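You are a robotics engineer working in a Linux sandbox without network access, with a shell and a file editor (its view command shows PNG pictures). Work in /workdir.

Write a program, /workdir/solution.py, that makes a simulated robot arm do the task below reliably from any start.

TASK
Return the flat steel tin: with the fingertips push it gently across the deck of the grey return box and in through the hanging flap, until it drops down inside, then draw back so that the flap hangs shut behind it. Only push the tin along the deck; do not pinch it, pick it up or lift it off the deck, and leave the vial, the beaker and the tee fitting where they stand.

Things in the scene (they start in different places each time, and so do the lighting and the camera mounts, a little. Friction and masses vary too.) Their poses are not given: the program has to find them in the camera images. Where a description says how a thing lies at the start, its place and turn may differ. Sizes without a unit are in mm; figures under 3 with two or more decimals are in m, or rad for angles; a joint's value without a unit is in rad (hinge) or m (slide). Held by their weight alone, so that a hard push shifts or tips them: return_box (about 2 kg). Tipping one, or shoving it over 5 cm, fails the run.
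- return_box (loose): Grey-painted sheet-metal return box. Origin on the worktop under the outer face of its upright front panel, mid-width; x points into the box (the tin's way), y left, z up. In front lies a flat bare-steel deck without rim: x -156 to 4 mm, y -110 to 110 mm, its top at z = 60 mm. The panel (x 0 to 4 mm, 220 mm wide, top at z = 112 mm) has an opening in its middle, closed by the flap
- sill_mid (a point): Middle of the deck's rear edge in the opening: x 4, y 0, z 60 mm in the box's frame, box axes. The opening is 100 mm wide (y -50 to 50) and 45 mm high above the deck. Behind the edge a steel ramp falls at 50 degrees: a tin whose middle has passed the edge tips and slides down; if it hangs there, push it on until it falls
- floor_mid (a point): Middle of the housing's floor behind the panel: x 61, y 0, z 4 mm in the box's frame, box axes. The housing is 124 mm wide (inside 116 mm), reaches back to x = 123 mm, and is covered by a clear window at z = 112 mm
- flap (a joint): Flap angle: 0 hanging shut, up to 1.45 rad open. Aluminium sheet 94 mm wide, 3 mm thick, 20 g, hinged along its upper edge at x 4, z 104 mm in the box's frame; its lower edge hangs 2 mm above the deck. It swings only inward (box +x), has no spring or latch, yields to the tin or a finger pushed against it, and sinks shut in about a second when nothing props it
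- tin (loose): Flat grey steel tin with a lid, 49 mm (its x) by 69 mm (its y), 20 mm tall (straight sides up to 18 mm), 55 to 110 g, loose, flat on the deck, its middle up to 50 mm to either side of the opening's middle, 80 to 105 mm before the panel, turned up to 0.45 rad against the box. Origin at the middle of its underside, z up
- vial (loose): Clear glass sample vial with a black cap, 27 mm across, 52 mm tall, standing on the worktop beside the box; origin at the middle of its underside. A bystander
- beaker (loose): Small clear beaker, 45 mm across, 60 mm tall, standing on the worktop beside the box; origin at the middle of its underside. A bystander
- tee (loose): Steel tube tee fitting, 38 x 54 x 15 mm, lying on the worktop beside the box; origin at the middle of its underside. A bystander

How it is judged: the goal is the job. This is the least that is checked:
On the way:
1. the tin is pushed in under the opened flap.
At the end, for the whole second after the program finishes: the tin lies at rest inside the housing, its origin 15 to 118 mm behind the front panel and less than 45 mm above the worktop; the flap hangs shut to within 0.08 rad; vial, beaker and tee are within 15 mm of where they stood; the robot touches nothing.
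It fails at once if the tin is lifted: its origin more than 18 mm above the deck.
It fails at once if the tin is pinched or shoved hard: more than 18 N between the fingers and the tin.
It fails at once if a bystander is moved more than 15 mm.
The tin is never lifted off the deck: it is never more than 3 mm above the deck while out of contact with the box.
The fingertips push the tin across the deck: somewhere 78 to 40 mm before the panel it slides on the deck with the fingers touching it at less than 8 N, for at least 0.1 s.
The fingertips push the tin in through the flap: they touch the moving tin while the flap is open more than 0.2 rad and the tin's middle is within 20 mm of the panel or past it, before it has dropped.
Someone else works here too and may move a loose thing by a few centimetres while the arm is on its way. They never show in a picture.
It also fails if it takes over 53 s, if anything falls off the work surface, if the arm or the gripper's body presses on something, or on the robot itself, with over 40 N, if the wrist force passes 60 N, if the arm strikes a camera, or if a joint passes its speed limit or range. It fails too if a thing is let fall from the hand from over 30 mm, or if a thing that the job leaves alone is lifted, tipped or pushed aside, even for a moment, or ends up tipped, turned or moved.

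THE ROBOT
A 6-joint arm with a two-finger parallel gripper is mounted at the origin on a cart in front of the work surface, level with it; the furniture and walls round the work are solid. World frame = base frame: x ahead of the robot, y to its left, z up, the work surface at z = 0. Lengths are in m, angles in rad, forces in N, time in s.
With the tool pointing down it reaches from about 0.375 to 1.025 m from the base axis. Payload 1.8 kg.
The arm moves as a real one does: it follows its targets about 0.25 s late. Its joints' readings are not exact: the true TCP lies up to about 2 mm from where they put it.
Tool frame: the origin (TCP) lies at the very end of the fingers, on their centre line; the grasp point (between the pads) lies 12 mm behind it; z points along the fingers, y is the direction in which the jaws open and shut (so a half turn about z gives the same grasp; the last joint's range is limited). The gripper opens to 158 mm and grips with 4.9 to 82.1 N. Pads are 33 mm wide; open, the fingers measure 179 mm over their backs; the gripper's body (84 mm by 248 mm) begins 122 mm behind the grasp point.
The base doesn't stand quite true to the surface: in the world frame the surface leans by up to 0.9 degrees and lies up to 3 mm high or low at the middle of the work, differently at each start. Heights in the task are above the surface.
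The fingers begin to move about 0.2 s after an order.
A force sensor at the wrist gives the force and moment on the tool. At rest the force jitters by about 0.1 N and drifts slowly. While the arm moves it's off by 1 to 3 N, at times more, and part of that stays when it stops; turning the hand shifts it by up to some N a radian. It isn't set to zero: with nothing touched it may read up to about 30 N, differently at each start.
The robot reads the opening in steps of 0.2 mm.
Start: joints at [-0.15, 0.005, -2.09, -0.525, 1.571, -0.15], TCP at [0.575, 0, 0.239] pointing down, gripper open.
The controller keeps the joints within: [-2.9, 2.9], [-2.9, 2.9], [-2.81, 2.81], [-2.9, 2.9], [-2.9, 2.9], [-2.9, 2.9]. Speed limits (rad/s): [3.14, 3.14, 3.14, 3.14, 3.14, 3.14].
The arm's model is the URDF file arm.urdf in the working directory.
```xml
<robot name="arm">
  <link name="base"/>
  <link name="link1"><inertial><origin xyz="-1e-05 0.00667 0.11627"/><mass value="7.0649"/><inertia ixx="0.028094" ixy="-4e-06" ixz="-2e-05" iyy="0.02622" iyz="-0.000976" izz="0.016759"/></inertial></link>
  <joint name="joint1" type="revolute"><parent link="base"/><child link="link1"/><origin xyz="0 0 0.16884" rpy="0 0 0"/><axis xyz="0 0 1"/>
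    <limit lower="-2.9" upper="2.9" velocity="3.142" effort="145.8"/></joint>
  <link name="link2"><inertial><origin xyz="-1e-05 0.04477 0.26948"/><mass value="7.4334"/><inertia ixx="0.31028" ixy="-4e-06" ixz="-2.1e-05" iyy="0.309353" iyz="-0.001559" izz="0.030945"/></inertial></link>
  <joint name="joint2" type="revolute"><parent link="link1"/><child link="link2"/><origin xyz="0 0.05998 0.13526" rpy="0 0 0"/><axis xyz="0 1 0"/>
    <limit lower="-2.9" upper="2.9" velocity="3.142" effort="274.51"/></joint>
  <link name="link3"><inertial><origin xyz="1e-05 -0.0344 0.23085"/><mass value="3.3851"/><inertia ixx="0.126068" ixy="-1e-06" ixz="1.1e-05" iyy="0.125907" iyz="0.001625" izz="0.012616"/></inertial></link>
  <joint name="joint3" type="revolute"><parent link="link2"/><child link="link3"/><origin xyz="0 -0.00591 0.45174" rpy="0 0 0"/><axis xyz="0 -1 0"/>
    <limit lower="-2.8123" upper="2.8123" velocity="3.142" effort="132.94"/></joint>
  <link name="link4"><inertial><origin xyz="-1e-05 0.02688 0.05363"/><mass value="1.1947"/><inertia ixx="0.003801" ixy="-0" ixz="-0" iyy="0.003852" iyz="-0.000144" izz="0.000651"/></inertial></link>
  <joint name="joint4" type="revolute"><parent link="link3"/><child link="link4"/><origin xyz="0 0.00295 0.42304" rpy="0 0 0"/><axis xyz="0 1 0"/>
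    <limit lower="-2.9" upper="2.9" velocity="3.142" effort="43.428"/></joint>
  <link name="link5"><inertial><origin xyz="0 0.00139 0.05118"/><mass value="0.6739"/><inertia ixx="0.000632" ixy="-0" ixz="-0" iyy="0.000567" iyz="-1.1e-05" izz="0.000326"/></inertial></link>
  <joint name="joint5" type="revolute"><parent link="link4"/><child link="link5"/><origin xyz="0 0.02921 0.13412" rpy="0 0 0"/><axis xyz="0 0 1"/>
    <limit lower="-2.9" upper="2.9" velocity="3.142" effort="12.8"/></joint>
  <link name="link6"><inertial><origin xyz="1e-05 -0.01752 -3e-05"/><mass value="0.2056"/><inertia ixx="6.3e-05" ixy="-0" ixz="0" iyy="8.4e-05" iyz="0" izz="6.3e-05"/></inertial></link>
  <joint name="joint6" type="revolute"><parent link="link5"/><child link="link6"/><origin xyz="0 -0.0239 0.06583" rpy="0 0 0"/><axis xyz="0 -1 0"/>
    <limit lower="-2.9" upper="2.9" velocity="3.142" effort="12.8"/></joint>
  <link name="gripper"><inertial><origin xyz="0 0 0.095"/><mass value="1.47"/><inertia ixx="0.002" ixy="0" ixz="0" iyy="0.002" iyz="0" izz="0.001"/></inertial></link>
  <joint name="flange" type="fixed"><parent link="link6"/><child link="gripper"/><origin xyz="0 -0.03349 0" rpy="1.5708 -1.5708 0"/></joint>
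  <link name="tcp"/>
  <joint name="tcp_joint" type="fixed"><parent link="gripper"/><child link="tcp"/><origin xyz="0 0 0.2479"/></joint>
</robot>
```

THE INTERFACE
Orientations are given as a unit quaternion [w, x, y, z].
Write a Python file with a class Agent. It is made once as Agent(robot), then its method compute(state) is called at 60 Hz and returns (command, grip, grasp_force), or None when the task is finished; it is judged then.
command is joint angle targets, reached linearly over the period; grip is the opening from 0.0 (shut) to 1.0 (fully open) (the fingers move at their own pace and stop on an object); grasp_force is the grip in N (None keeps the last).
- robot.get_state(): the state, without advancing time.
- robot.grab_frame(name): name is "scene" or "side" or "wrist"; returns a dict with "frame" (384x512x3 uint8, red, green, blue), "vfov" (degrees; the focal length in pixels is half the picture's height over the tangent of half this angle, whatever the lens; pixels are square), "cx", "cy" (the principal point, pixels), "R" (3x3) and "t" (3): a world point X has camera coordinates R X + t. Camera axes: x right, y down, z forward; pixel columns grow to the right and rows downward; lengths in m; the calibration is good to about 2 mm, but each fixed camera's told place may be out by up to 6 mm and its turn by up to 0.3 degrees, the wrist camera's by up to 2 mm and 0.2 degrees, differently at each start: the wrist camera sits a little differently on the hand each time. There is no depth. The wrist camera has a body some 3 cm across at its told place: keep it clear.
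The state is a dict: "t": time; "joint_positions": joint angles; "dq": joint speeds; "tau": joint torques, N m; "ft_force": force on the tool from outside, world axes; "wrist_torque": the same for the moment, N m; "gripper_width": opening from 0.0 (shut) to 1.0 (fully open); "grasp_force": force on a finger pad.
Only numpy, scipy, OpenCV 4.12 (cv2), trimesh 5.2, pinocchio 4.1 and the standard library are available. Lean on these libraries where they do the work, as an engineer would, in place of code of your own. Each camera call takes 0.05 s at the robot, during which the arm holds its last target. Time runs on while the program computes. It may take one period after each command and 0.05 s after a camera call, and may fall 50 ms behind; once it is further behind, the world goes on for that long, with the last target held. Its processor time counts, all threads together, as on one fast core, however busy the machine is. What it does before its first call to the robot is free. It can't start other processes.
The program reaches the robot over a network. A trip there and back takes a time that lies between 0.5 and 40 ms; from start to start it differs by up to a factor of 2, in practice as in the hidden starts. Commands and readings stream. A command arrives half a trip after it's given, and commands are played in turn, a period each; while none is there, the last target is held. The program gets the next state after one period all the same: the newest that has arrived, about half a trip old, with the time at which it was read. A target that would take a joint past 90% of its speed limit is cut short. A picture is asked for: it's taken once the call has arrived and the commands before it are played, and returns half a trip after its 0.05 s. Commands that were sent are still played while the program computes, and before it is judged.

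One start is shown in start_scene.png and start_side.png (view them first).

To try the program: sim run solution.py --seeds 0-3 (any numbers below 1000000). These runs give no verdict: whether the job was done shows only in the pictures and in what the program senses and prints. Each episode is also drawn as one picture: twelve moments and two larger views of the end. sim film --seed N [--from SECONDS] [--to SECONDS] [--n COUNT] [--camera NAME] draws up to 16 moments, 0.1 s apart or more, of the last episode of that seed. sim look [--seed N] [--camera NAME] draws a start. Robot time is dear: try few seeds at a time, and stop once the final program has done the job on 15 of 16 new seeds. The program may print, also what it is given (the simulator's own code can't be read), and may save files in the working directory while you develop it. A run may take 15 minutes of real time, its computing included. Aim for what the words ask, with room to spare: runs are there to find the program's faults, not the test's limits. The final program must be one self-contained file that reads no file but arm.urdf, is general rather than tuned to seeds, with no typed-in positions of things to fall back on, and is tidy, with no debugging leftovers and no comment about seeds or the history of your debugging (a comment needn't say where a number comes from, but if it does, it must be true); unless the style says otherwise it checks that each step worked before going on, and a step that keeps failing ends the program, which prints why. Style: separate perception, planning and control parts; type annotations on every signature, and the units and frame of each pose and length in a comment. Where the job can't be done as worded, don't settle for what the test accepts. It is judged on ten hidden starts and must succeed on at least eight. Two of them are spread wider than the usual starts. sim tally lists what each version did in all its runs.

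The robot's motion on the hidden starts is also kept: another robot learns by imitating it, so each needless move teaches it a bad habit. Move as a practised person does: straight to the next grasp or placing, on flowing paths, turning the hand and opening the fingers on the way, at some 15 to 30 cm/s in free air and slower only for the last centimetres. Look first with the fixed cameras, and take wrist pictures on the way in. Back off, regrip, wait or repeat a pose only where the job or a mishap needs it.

View /workdir/start_scene.png

View /workdir/start_side.png

```bash
cd /workdir; ls -la; cat arm.urdf | head -80; sim --help; sim run --help; sim look --help; sim film --help; nproc; python -V
```

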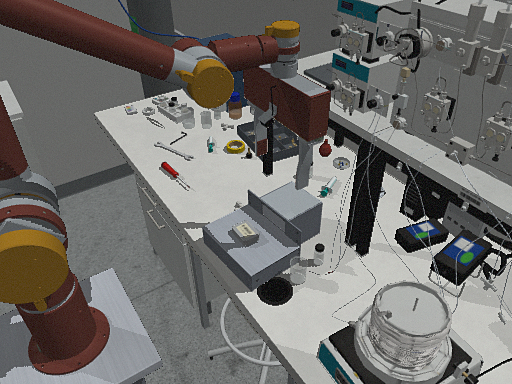

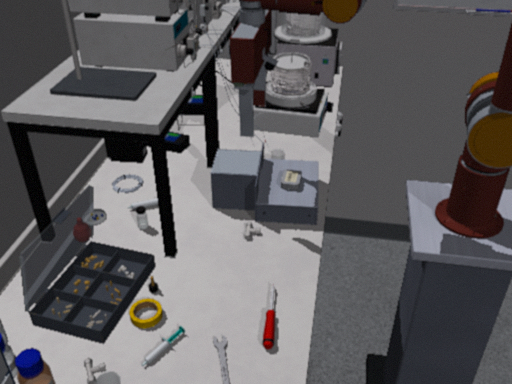

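```text
total 716
drwxr-xr-x  3 agent agent   4096 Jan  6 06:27 .
drwxr-xr-x 23 root  root    4096 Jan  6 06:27 ..
-rw-r--r--  1 agent agent   3046 Jan  1  1970 arm.urdf
drwxr-xr-x  2 agent agent   4096 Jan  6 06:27 pics
-rw-r--r--  1 agent agent 395038 Jan  1  1970 start_scene.png
-rw-r--r--  1 agent agent 318534 Jan  1  1970 start_side.png
<robot name="arm">
  <link name="base"/>
  <link name="link1"><inertial><origin xyz="-1e-05 0.00667 0.11627"/><mass value="7.0649"/><inertia ixx="0.028094" ixy="-4e-06" ixz="-2e-05" iyy="0.02622" iyz="-0.000976" izz="0.016759"/></inertial></link>
  <joint name="joint1" type="revolute"><parent link="base"/><child link="link1"/><origin xyz="0 0 0.16884" rpy="0 0 0"/><axis xyz="0 0 1"/>
    <limit lower="-2.9" upper="2.9" velocity="3.142" effort="145.8"/></joint>
  <link name="link2"><inertial><origin xyz="-1e-05 0.04477 0.26948"/><mass value="7.4334"/><inertia ixx="0.31028" ixy="-4e-06" ixz="-2.1e-05" iyy="0.309353" iyz="-0.001559" izz="0.030945"/></inertial></link>
  <joint name="joint2" type="revolute"><parent link="link1"/><child link="link2"/><origin xyz="0 0.05998 0.13526" rpy="0 0 0"/><axis xyz="0 1 0"/>
    <limit lower="-2.9" upper="2.9" velocity="3.142" effort="274.51"/></joint>
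  <link name="link3"><inertial><origin xyz="1e-05 -0.0344 0.23085"/><mass value="3.3851"/><inertia ixx="0.126068" ixy="-1e-06" ixz="1.1e-05" iyy="0.125907" iyz="0.001625" izz="0.012616"/></inertial></link>
  <joint name="joint3" type="revolute"><parent link="link2"/><child link="link3"/><origin xyz="0 -0.00591 0.45174" rpy="0 0 0"/><axis xyz="0 -1 0"/>
    <limit lower="-2.8123" upper="2.8123" velocity="3.142" effort="132.94"/></joint>
  <link name="link4"><inertial><origin xyz="-1e-05 0.02688 0.05363"/><mass value="1.1947"/><inertia ixx="0.003801" ixy="-0" ixz="-0" iyy="0.003852" iyz="-0.000144" izz="0.000651"/></inertial></link>
  <joint name="joint4" type="revolute"><parent link="link3"/><child link="link4"/><origin xyz="0 0.00295 0.42304" rpy="0 0 0"/><axis xyz="0 1 0"/>
    <limit lower="-2.9" upper="2.9" velocity="3.142" effort="43.428"/></joint>
  <link name="link5"><inertial><origin xyz="0 0.00139 0.05118"/><mass value="0.6739"/><inertia ixx="0.000632" ixy="-0" ixz="-0" iyy="0.000567" iyz="-1.1e-05" izz="0.000326"/></inertial></link>
  <joint name="joint5" type="revolute"><parent link="link4"/><child link="link5"/><origin xyz="0 0.02921 0.13412" rpy="0 0 0"/><axis xyz="0 0 1"/>
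    <limit lower="-2.9" upper="2.9" velocity="3.142" effort="12.8"/></joint>
  <link name="link6"><inertial><origin xyz="1e-05 -0.01752 -3e-05"/><mass value="0.2056"/><inertia ixx="6.3e-05" ixy="-0" ixz="0" iyy="8.4e-05" iyz="0" izz="6.3e-05"/></inertial></link>
  <joint name="joint6" type="revolute"><parent link="link5"/><child link="link6"/><origin xyz="0 -0.0239 0.06583" rpy="0 0 0"/><axis xyz="0 -1 0"/>
    <limit lower="-2.9" upper="2.9" velocity="3.142" effort="12.8"/></joint>
  <link name="gripper"><inertial><origin xyz="0 0 0.095"/><mass value="1.47"/><inertia ixx="0.002" ixy="0" ixz="0" iyy="0.002" iyz="0" izz="0.001"/></inertial></link>
  <joint name="flange" type="fixed"><parent link="link6"/><child link="gripper"/><origin xyz="0 -0.03349 0" rpy="1.5708 -1.5708 0"/></joint>
  <link name="tcp"/>
  <joint name="tcp_joint" type="fixed"><parent link="gripper"/><child link="tcp"/><origin xyz="0 0 0.2479"/></joint>
</robot>usage: sim [-h] {run,look,film,tally} ...

positional arguments:
  {run,look,film,tally}

options:
  -h, --help            show this help message and exit
usage: sim run [-h] [--seeds SEEDS] [--film] program

positional arguments:
  program

options:
  -h, --help     show this help message and exit
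  --seeds SEEDS
  --film
usage: sim look [-h] [--seed SEED] [--camera CAMERA]

options:
  -h, --help       show this help message and exit
  --seed SEED
  --camera CAMERA
usage: sim film [-h] [--seed SEED] [--from START] [--to STOP] [--n N]
                [--camera CAMERA]

options:
  -h, --help       show this help message and exit
  --seed SEED
  --from START
  --to STOP
  --n N
  --camera CAMERA
4
Python 3.13.15
```

```bash
cd /workdir; for s in 0 1 2 3; do sim look --seed $s; done; sim look --seed 0 --camera wrist; ls pics; sim tally
```

```text
picture: /workdir/pics/look_1.png
picture: /workdir/pics/look_2.png
picture: /workdir/pics/look_3.png
picture: /workdir/pics/look_4.png
picture: /workdir/pics/look_5.png
look_1.png
look_2.png
look_3.png
look_4.png
look_5.png
no runs yet
```

```bash
cd /workdir; python -c "
import cv2,numpy as np
ims=[cv2.imread(f'pics/look_{i}.png') for i in range(1,6)]
print([i.shape for i in ims])
"
```

View /workdir/pics/look_1.png

View /workdir/pics/look_5.png

```text
[(384, 512, 3), (384, 512, 3), (384, 512, 3), (384, 512, 3), (384, 512, 3)]
```

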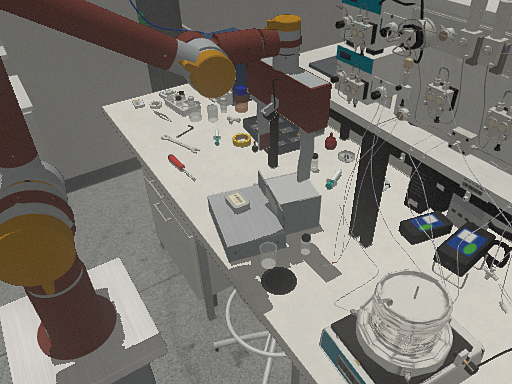

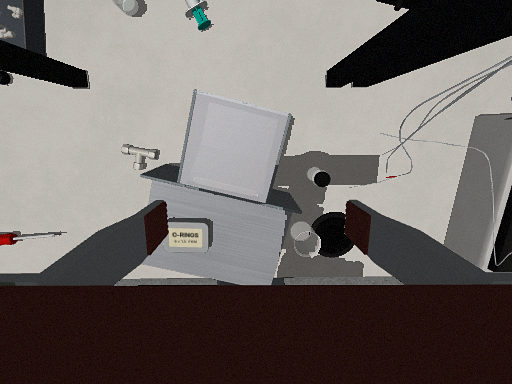

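```bash
cd /workdir; mkdir -p dev data; cat > dev/snap.py <<'E'
import pickle, numpy as np, os, time
class Agent:
    def __init__(s, robot): s.r=robot
    def compute(s, st):
        d={n:s.r.grab_frame(n) for n in ("scene","side","wrist")}
        d['state']=st; d['after']=s.r.get_state()
        k=0
        while True:
            try: f=open(f'data/snap_{k}.pkl','xb'); break
            except FileExistsError: k+=1
        pickle.dump(d,f); f.close()
        print(k, st['t'], d['after']['t'])
        for n in ("scene","side","wrist"):
            c=d[n]; R=np.array(c['R']); print(n,c['vfov'],c['cx'],c['cy'],-R.T@np.array(c['t']),R[2], list(c))
        return None
E
time sim run dev/snap.py --seeds 0-9
```

```text
seed 0: ran (1.48 s)
  peaks (forces smoothed over 0.04 s; joint_speed as a share of its limit): {'wrist_N': 2.55, 'joint_speed': 0.01}
  printed:
    2 0.0 0.1833
    scene 47.65443626104579 258.4347294612175 192.41765437429476 [ 0.04367615 -0.73999079  0.84218044] [ 0.41138143  0.67529606 -0.61216056] ['frame', 'vfov', 'cx', 'cy', 'R', 't']
    side 39.501881038915 256.22671669653226 192.05385012908434 [0.33730098 1.1675178  0.83833909] [ 0.16376016 -0.81070486 -0.56208562] ['frame', 'vfov', 'cx', 'cy', 'R', 't']
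    wrist 71.93768120842208 250.48792704566824 190.46368287514497 [0.64328301 0.00414718 0.4545797 ] [-0.22595948  0.0033817  -0.97413083] ['frame', 'vfov', 'cx', 'cy', 'R', 't']
seed 1: ran (1.48 s)
  peaks (forces smoothed over 0.04 s; joint_speed as a share of its limit): {'wrist_N': 0.76, 'joint_speed': 0.0}
  printed:
    1 0.0 0.1833
    scene 47.65443626104579 258.4347294612175 192.41765437429476 [ 0.07021669 -0.71384605  0.85577924] [ 0.41492127  0.66533057 -0.62062515] ['frame', 'vfov', 'cx', 'cy', 'R', 't']
    side 39.501881038915 256.22671669653226 192.05385012908434 [0.36523799 1.18017089 0.85140074] [ 0.1385468  -0.80984734 -0.57004568] ['frame', 'vfov', 'cx', 'cy', 'R', 't']
    wrist 71.93768120842208 250.48792704566824 190.46368287514497 [0.6425714 0.0042344 0.4576007] [-0.22145778  0.0026581  -0.97516634] ['frame', 'vfov', 'cx', 'cy', 'R', 't']
seed 2: ran (1.47 s)
  peaks (forces smoothed over 0.04 s; joint_speed as a share of its limit): {'wrist_N': 0.27, 'joint_speed': 0.0}
  printed:
    3 0.0 0.175
    scene 47.65443626104579 258.4347294612175 192.41765437429476 [ 0.03654705 -0.74207183  0.84423167] [ 0.41864046  0.66964595 -0.61344476] ['frame', 'vfov', 'cx', 'cy', 'R', 't']
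    side 39.501881038915 256.22671669653226 192.05385012908434 [0.35750381 1.1655741  0.85493823] [ 0.16902996 -0.7987179  -0.57747605] ['frame', 'vfov', 'cx', 'cy', 'R', 't']
    wrist 71.93768120842208 250.48792704566824 190.46368287514497 [0.64605732 0.00373701 0.46030874] [-0.21746181  0.00211452 -0.97606654] ['frame', 'vfov', 'cx', 'cy', 'R', 't']
seed 3: ran (1.47 s)
  peaks (forces smoothed over 0.04 s; joint_speed as a share of its limit): {'wrist_N': 0.11, 'joint_speed': 0.0}
  printed:
    0 0.0 0.175
    scene 47.65443626104579 258.4347294612175 192.41765437429476 [ 0.03565949 -0.72523414  0.84550831] [ 0.4187659   0.67571865 -0.60666253] ['frame', 'vfov', 'cx', 'cy', 'R', 't']
    side 39.501881038915 256.22671669653226 192.05385012908434 [0.32418081 1.16833157 0.84043478] [ 0.18272486 -0.79858254 -0.57347847] ['frame', 'vfov', 'cx', 'cy', 'R', 't']
    wrist 71.93768120842208 250.48792704566824 190.46368287514497 [0.64528908 0.00377338 0.46357844] [-0.21250811  0.00133095 -0.9771584 ] ['frame', 'vfov', 'cx', 'cy', 'R', 't']
seed 4: ran (1.48 s)
  peaks (forces smoothed over 0.04 s; joint_speed as a share of its limit): {'wrist_N': 2.57, 'joint_speed': 0.01}
  printed:
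    4 0.0 0.1833
    scene 47.65443626104579 258.4347294612175 192.41765437429476 [ 0.06255999 -0.70842659  0.88027264] [ 0.40750065  0.6488262  -0.6426257 ] ['frame', 'vfov', 'cx', 'cy', 'R', 't']
    side 39.501881038915 256.22671669653226 192.05385012908434 [0.35119669 1.18299688 0.85248417] [ 0.16669945 -0.81354021 -0.55710288] ['frame', 'vfov', 'cx', 'cy', 'R', 't']
    wrist 71.93768120842208 250.48792704566824 190.46368287514497 [0.64326603 0.00408884 0.45458544] [-0.22594054  0.00327718 -0.97413558] ['frame', 'vfov', 'cx', 'cy', 'R', 't']
seed 5: ran (1.48 s)
  peaks (forces smoothed over 0.04 s; joint_speed as a share of its limit): {'wrist_N': 0.71, 'joint_speed': 0.0}
  printed:
    6 0.0 0.1833
    scene 47.65443626104579 258.4347294612175 192.41765437429476 [ 0.05059026 -0.71612227  0.83642599] [ 0.43391308  0.67542004 -0.59626103] ['frame', 'vfov', 'cx', 'cy', 'R', 't']
    side 39.501881038915 256.22671669653226 192.05385012908434 [0.36585727 1.15842393 0.84862969] [ 0.14723583 -0.79679904 -0.58603148] ['frame', 'vfov', 'cx', 'cy', 'R', 't']
    wrist 71.93768120842208 250.48792704566824 190.46368287514497 [0.6425919  0.00430711 0.45764959] [-0.22133671  0.00276966 -0.97519351] ['frame', 'vfov', 'cx', 'cy', 'R', 't']
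seed 6: ran (1.47 s)
  peaks (forces smoothed over 0.04 s; joint_speed as a share of its limit): {'wrist_N': 0.73, 'joint_speed': 0.0}
  printed:
    5 0.0 0.175
    scene 47.65443626104579 258.4347294612175 192.41765437429476 [ 0.07054285 -0.70734072  0.87733873] [ 0.40945174  0.66347645 -0.62621744] ['frame', 'vfov', 'cx', 'cy', 'R', 't']
    side 39.501881038915 256.22671669653226 192.05385012908434 [0.34907865 1.16718837 0.85843676] [ 0.16013519 -0.79488143 -0.58525228] ['frame', 'vfov', 'cx', 'cy', 'R', 't']
    wrist 71.93768120842208 250.48792704566824 190.46368287514497 [0.64257735 0.00425409 0.45761706] [-0.2214044   0.00267983 -0.9751784 ] ['frame', 'vfov', 'cx', 'cy', 'R', 't']
seed 7: ran (1.48 s)
  peaks (forces smoothed over 0.04 s; joint_speed as a share of its limit): {'wrist_N': 0.27, 'joint_speed': 0.0}
  printed:
    7 0.0 0.1833
    scene 47.65443626104579 258.4347294612175 192.41765437429476 [ 0.0236402  -0.73646192  0.83080658] [ 0.44759671  0.67236247 -0.58956415] ['frame', 'vfov', 'cx', 'cy', 'R', 't']
    side 39.501881038915 256.22671669653226 192.05385012908434 [0.33306727 1.14538387 0.83349941] [ 0.17452318 -0.80578085 -0.5659142 ] ['frame', 'vfov', 'cx', 'cy', 'R', 't']
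    wrist 71.93768120842208 250.48792704566824 190.46368287514497 [0.64606489 0.00374048 0.46030516] [-0.21743732  0.00213402 -0.97607195] ['frame', 'vfov', 'cx', 'cy', 'R', 't']
seed 8: ran (1.48 s)
  peaks (forces smoothed over 0.04 s; joint_speed as a share of its limit): {'wrist_N': 0.26, 'joint_speed': 0.0}
  printed:
    9 0.0 0.1833
    scene 47.65443626104579 258.4347294612175 192.41765437429476 [ 0.03312162 -0.71238591  0.87008215] [ 0.44308655  0.65056135 -0.61680162] ['frame', 'vfov', 'cx', 'cy', 'R', 't']
    side 39.501881038915 256.22671669653226 192.05385012908434 [0.36998652 1.18363284 0.84309754] [ 0.15563937 -0.80873988 -0.56720031] ['frame', 'vfov', 'cx', 'cy', 'R', 't']
    wrist 71.93768120842208 250.48792704566824 190.46368287514497 [0.64605157 0.00366892 0.4603296 ] [-0.21744637  0.00200715 -0.97607021] ['frame', 'vfov', 'cx', 'cy', 'R', 't']
seed 9: ran (1.47 s)
  peaks (forces smoothed over 0.04 s; joint_speed as a share of its limit): {'wrist_N': 0.26, 'joint_speed': 0.0}
  printed:
    8 0.0 0.1667
    scene 47.65443626104579 258.4347294612175 192.41765437429476 [ 0.04857554 -0.69619623  0.85572551] [ 0.41886802  0.6578652  -0.6259097 ] ['frame', 'vfov', 'cx', 'cy', 'R', 't']
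    side 39.501881038915 256.22671669653226 192.05385012908434 [0.36423886 1.15919728 0.82925255] [ 0.16534356 -0.80035354 -0.57627747] ['frame', 'vfov', 'cx', 'cy', 'R', 't']
    wrist 71.93768120842208 250.48792704566824 190.46368287514497 [0.64604772 0.00363703 0.46035131] [-0.21740001  0.00194746 -0.97608065] ['frame', 'vfov', 'cx', 'cy', 'R', 't']
10 run

real	0m9.873s
user	0m0.023s
sys	0m0.004s
```

```bash
cd /workdir; cat > dev/mont.py <<'E'
import pickle,cv2,numpy as np
D=[pickle.load(open(f'data/snap_{k}.pkl','rb')) for k in range(10)]
def tile(ims,n): 
    while len(ims)%n: ims.append(ims[0]*0)
    return np.vstack([np.hstack(ims[i:i+n]) for i in range(0,len(ims),n)])
cv2.imwrite('pics/w.png',tile([cv2.resize(d['wrist']['frame'][40:300,90:400,::-1],None,fx=1.6,fy=1.6,interpolation=cv2.INTER_CUBIC) for d in D],4))
cv2.imwrite('pics/s.png',tile([cv2.resize(d['scene']['frame'][150:310,170:370,::-1],None,fx=2.5,fy=2.5,interpolation=cv2.INTER_CUBIC) for d in D],4))
cv2.imwrite('pics/d.png',tile([cv2.resize(d['side']['frame'][110:270,170:370,::-1],None,fx=2.5,fy=2.5,interpolation=cv2.INTER_CUBIC) for d in D],4))
print(D[0]['state'])
E
python dev/mont.py
```

View /workdir/pics/w.png

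View /workdir/pics/s.png

View /workdir/pics/d.png

```text
{'t': 0.0, 'joint_positions': array([-0.15048207,  0.00552203, -2.09050703, -0.5183542 ,  1.57094004,
       -0.15050013]), 'dq': array([-0.00357033,  0.00068572,  0.00171057, -0.00024339, -0.00431359,
       -0.00076579]), 'tau': array([ 3.09119350e-03, -3.88312815e+01,  3.07857473e+01, -5.48129876e+00,
       -9.44109580e-03, -5.19907652e-03]), 'ft_force': array([ 7.43157399e+00, -7.30098346e-03,  7.38120104e-01]), 'wrist_torque': array([-0.00854779, -0.10022544,  0.01864539]), 'grasp_force': 0.0, 'gripper_width': 0.9993222700785407}
```

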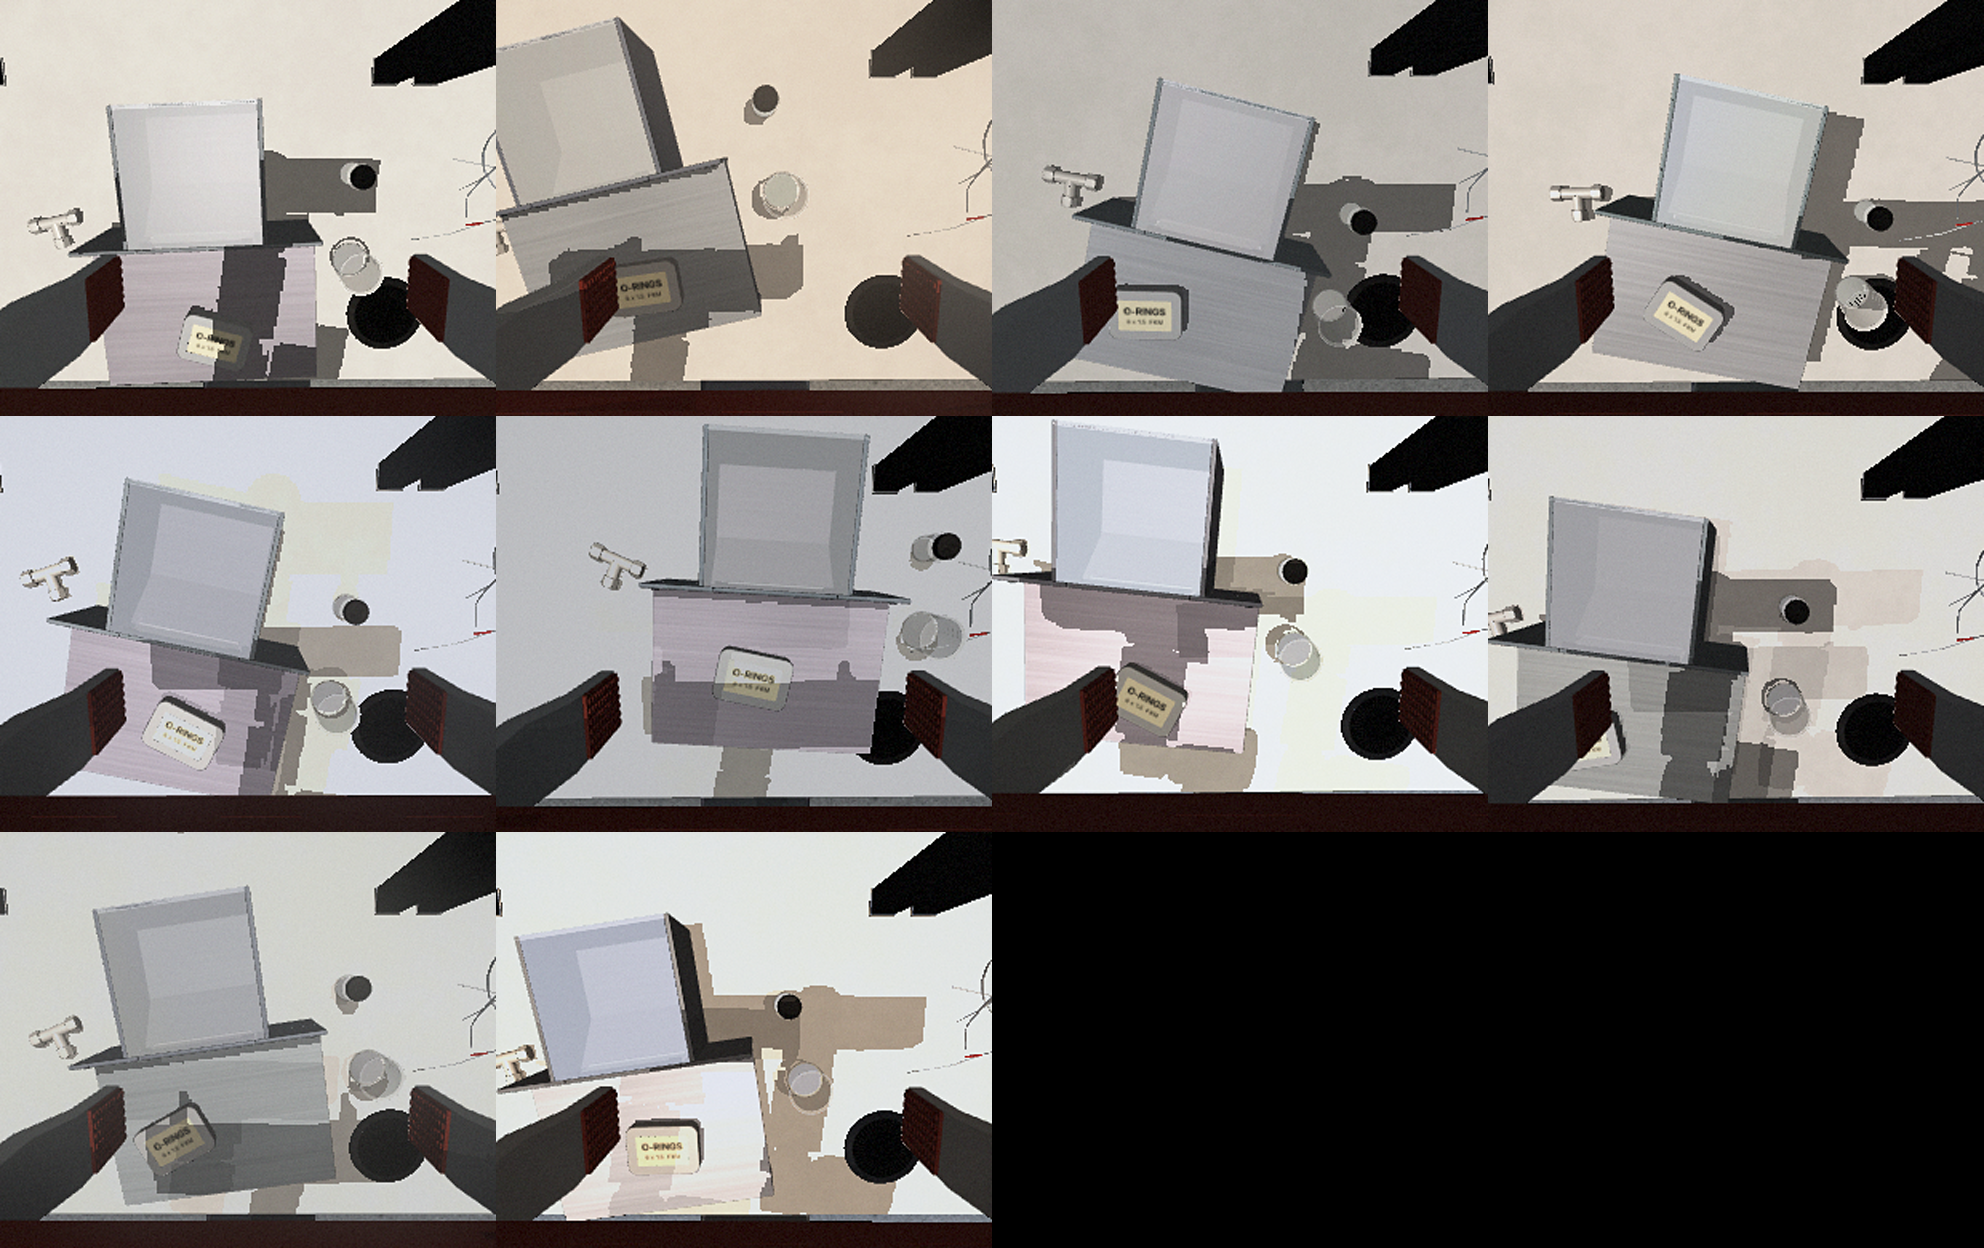

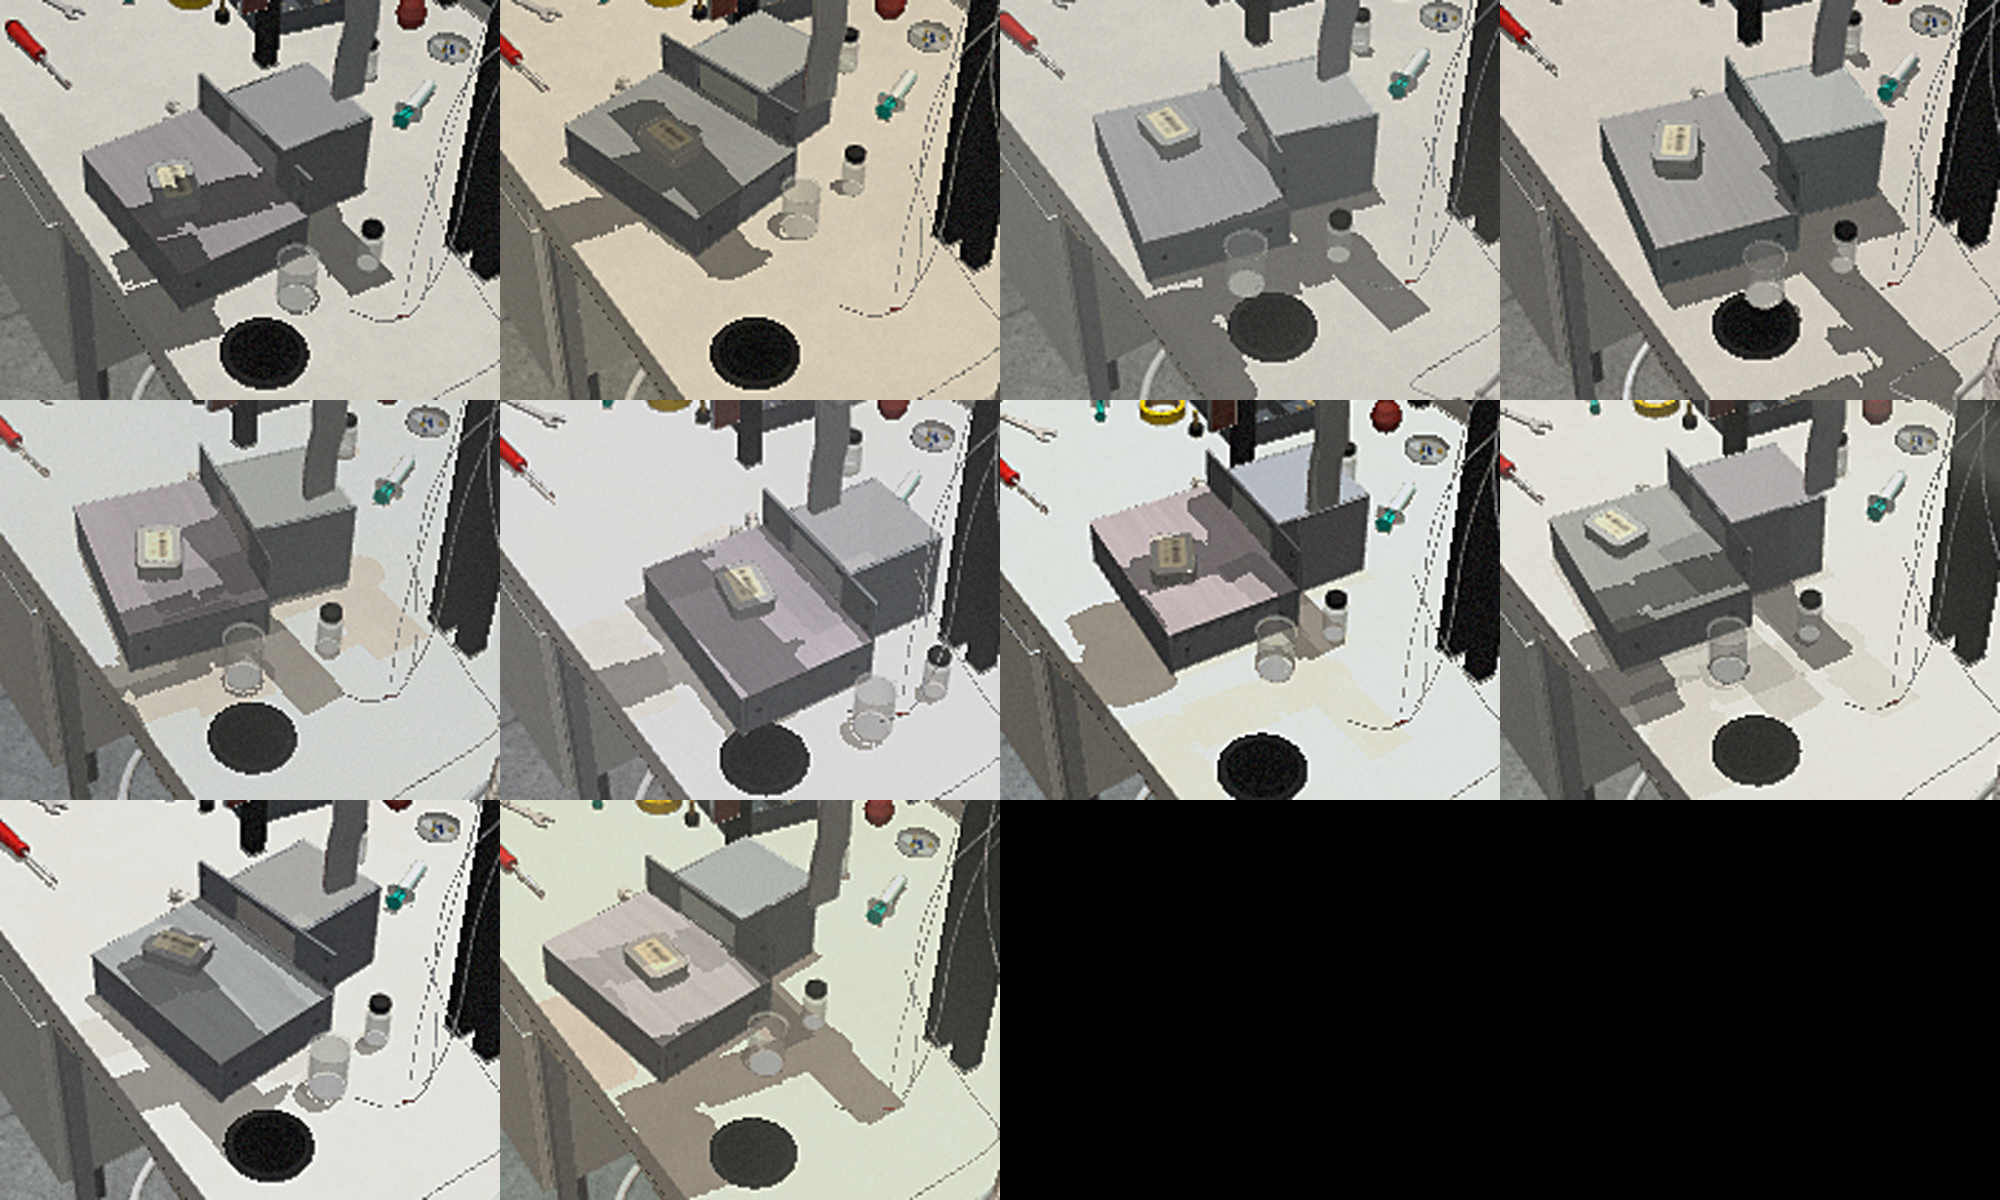

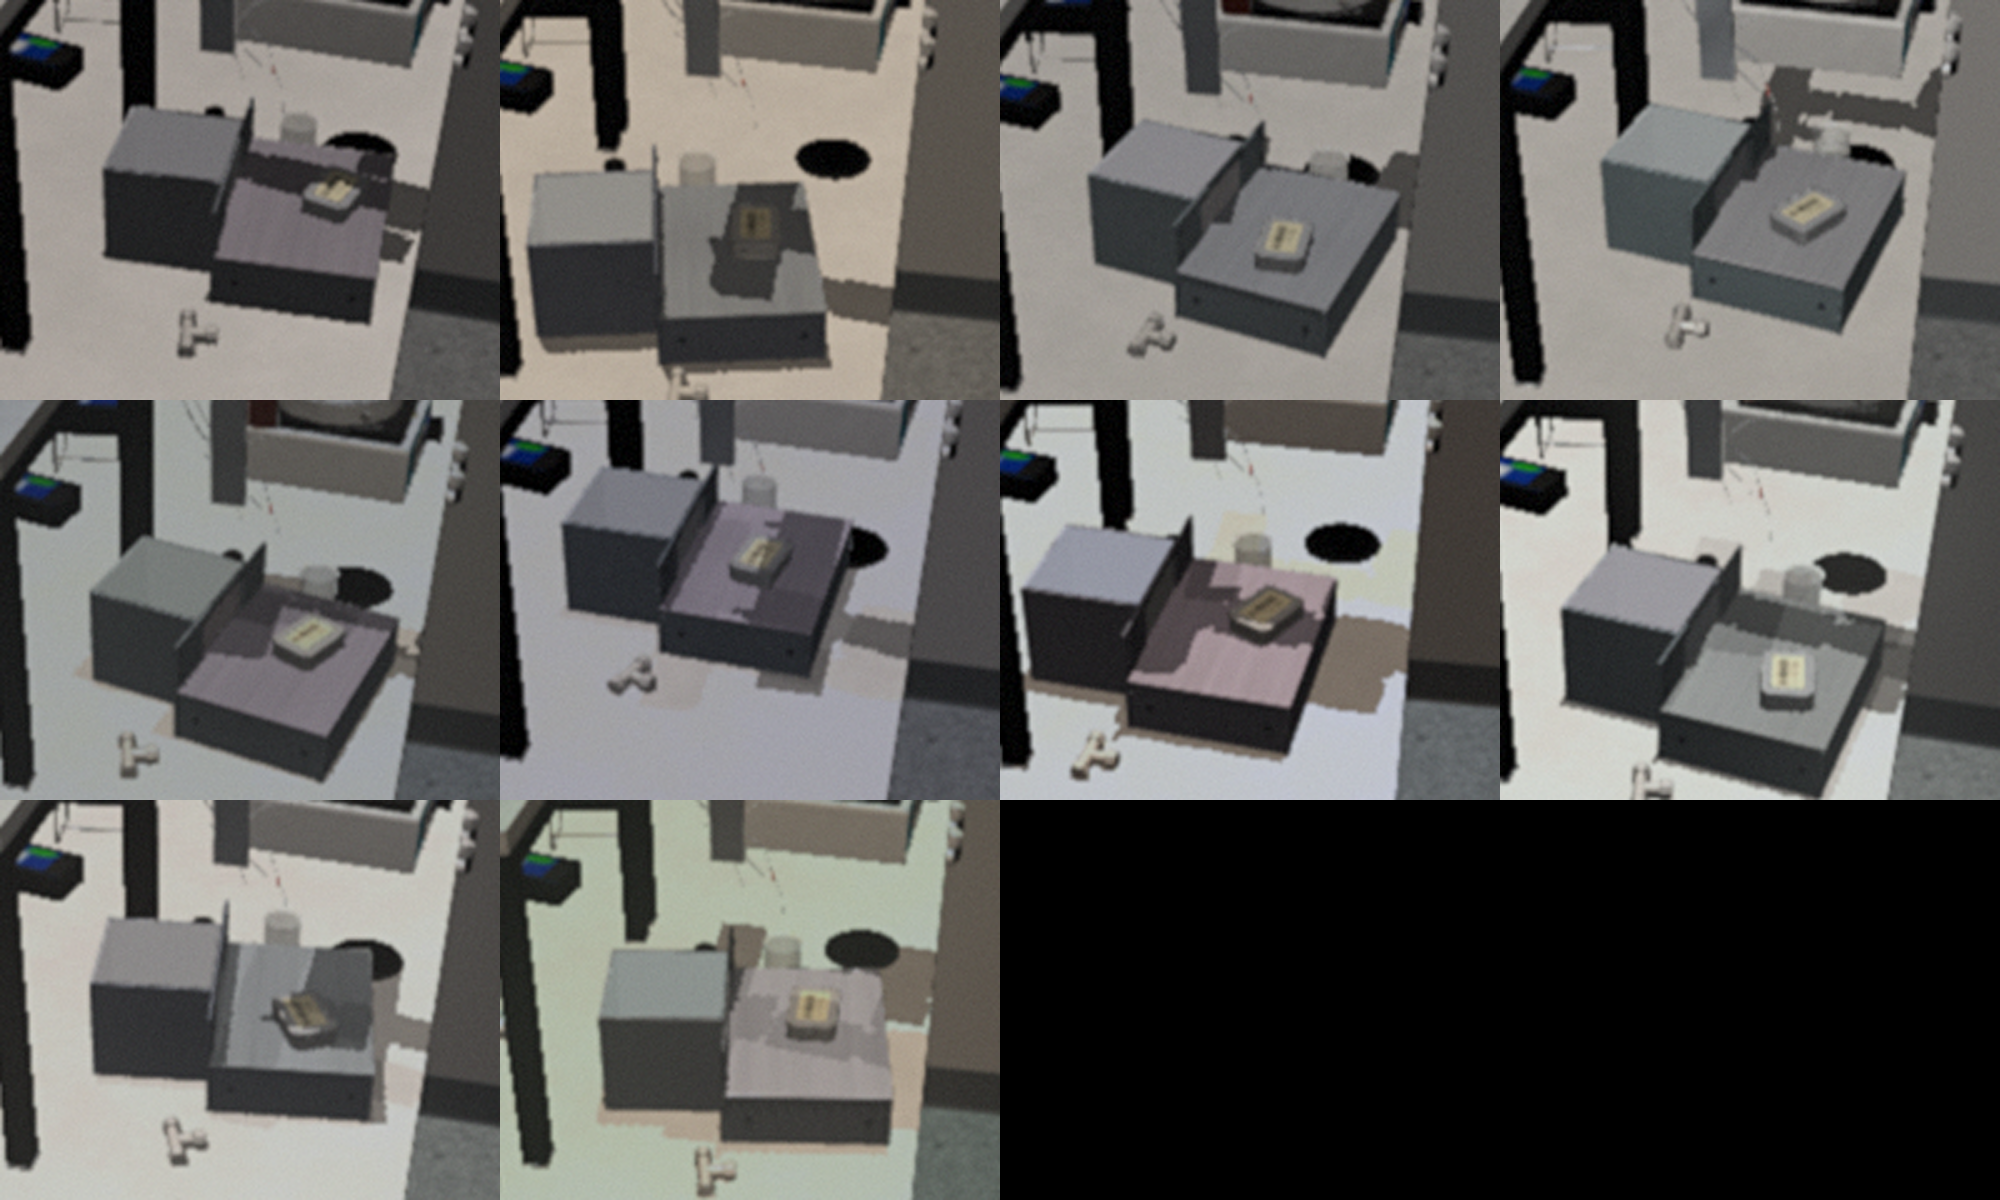

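```bash
cd /workdir; cat > dev/p0.py <<'E'
import pickle,cv2,numpy as np
D=[pickle.load(open(f'data/snap_{k}.pkl','rb')) for k in range(10)]
def K(c):
    f=192/np.tan(np.radians(c['vfov'])/2); return np.array([[f,0,c['cx']],[0,f,c['cy']],[0,0,1]])
def ray(c,u,v):
    R=np.array(c['R']);o=-R.T@np.array(c['t']);d=R.T@np.linalg.inv(K(c))@[u,v,1];return o,d
def at(c,u,v,z):
    o,d=ray(c,u,v);return o+d*(z-o[2])/d[2]
def rect(c,z,x0,x1,y0,y1,s):
    R=np.array(c['R']);t=np.array(c['t'])
    H=K(c)@np.c_[R[:,0],R[:,1],R[:,2]*z+t]@np.array([[0,-s,x1],[-s,0,y1],[0,0,1]])
    return cv2.warpPerspective(c['frame'],H,(int((y1-y0)/s),int((x1-x0)/s)),flags=cv2.INTER_CUBIC|cv2.WARP_INVERSE_MAP)
if __name__=='__main__':
    d=D[2]
    print('legs',at(d['wrist'],328,86,0),at(d['wrist'],88,86,0))
    cv2.imwrite('pics/a.png',np.hstack([cv2.resize(d[n]['frame'][...,::-1],None,fx=2,fy=2,interpolation=cv2.INTER_CUBIC) for n in('scene','side')]))
    cv2.imwrite('pics/b.png',cv2.resize(d['wrist']['frame'][...,::-1],None,fx=3,fy=3,interpolation=cv2.INTER_CUBIC))
E
python dev/p0.py
```

View /workdir/pics/a.png

View /workdir/pics/b.png

```text
legs [ 0.71123073 -0.1191338   0.        ] [0.71087537 0.26911852 0.        ]
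```

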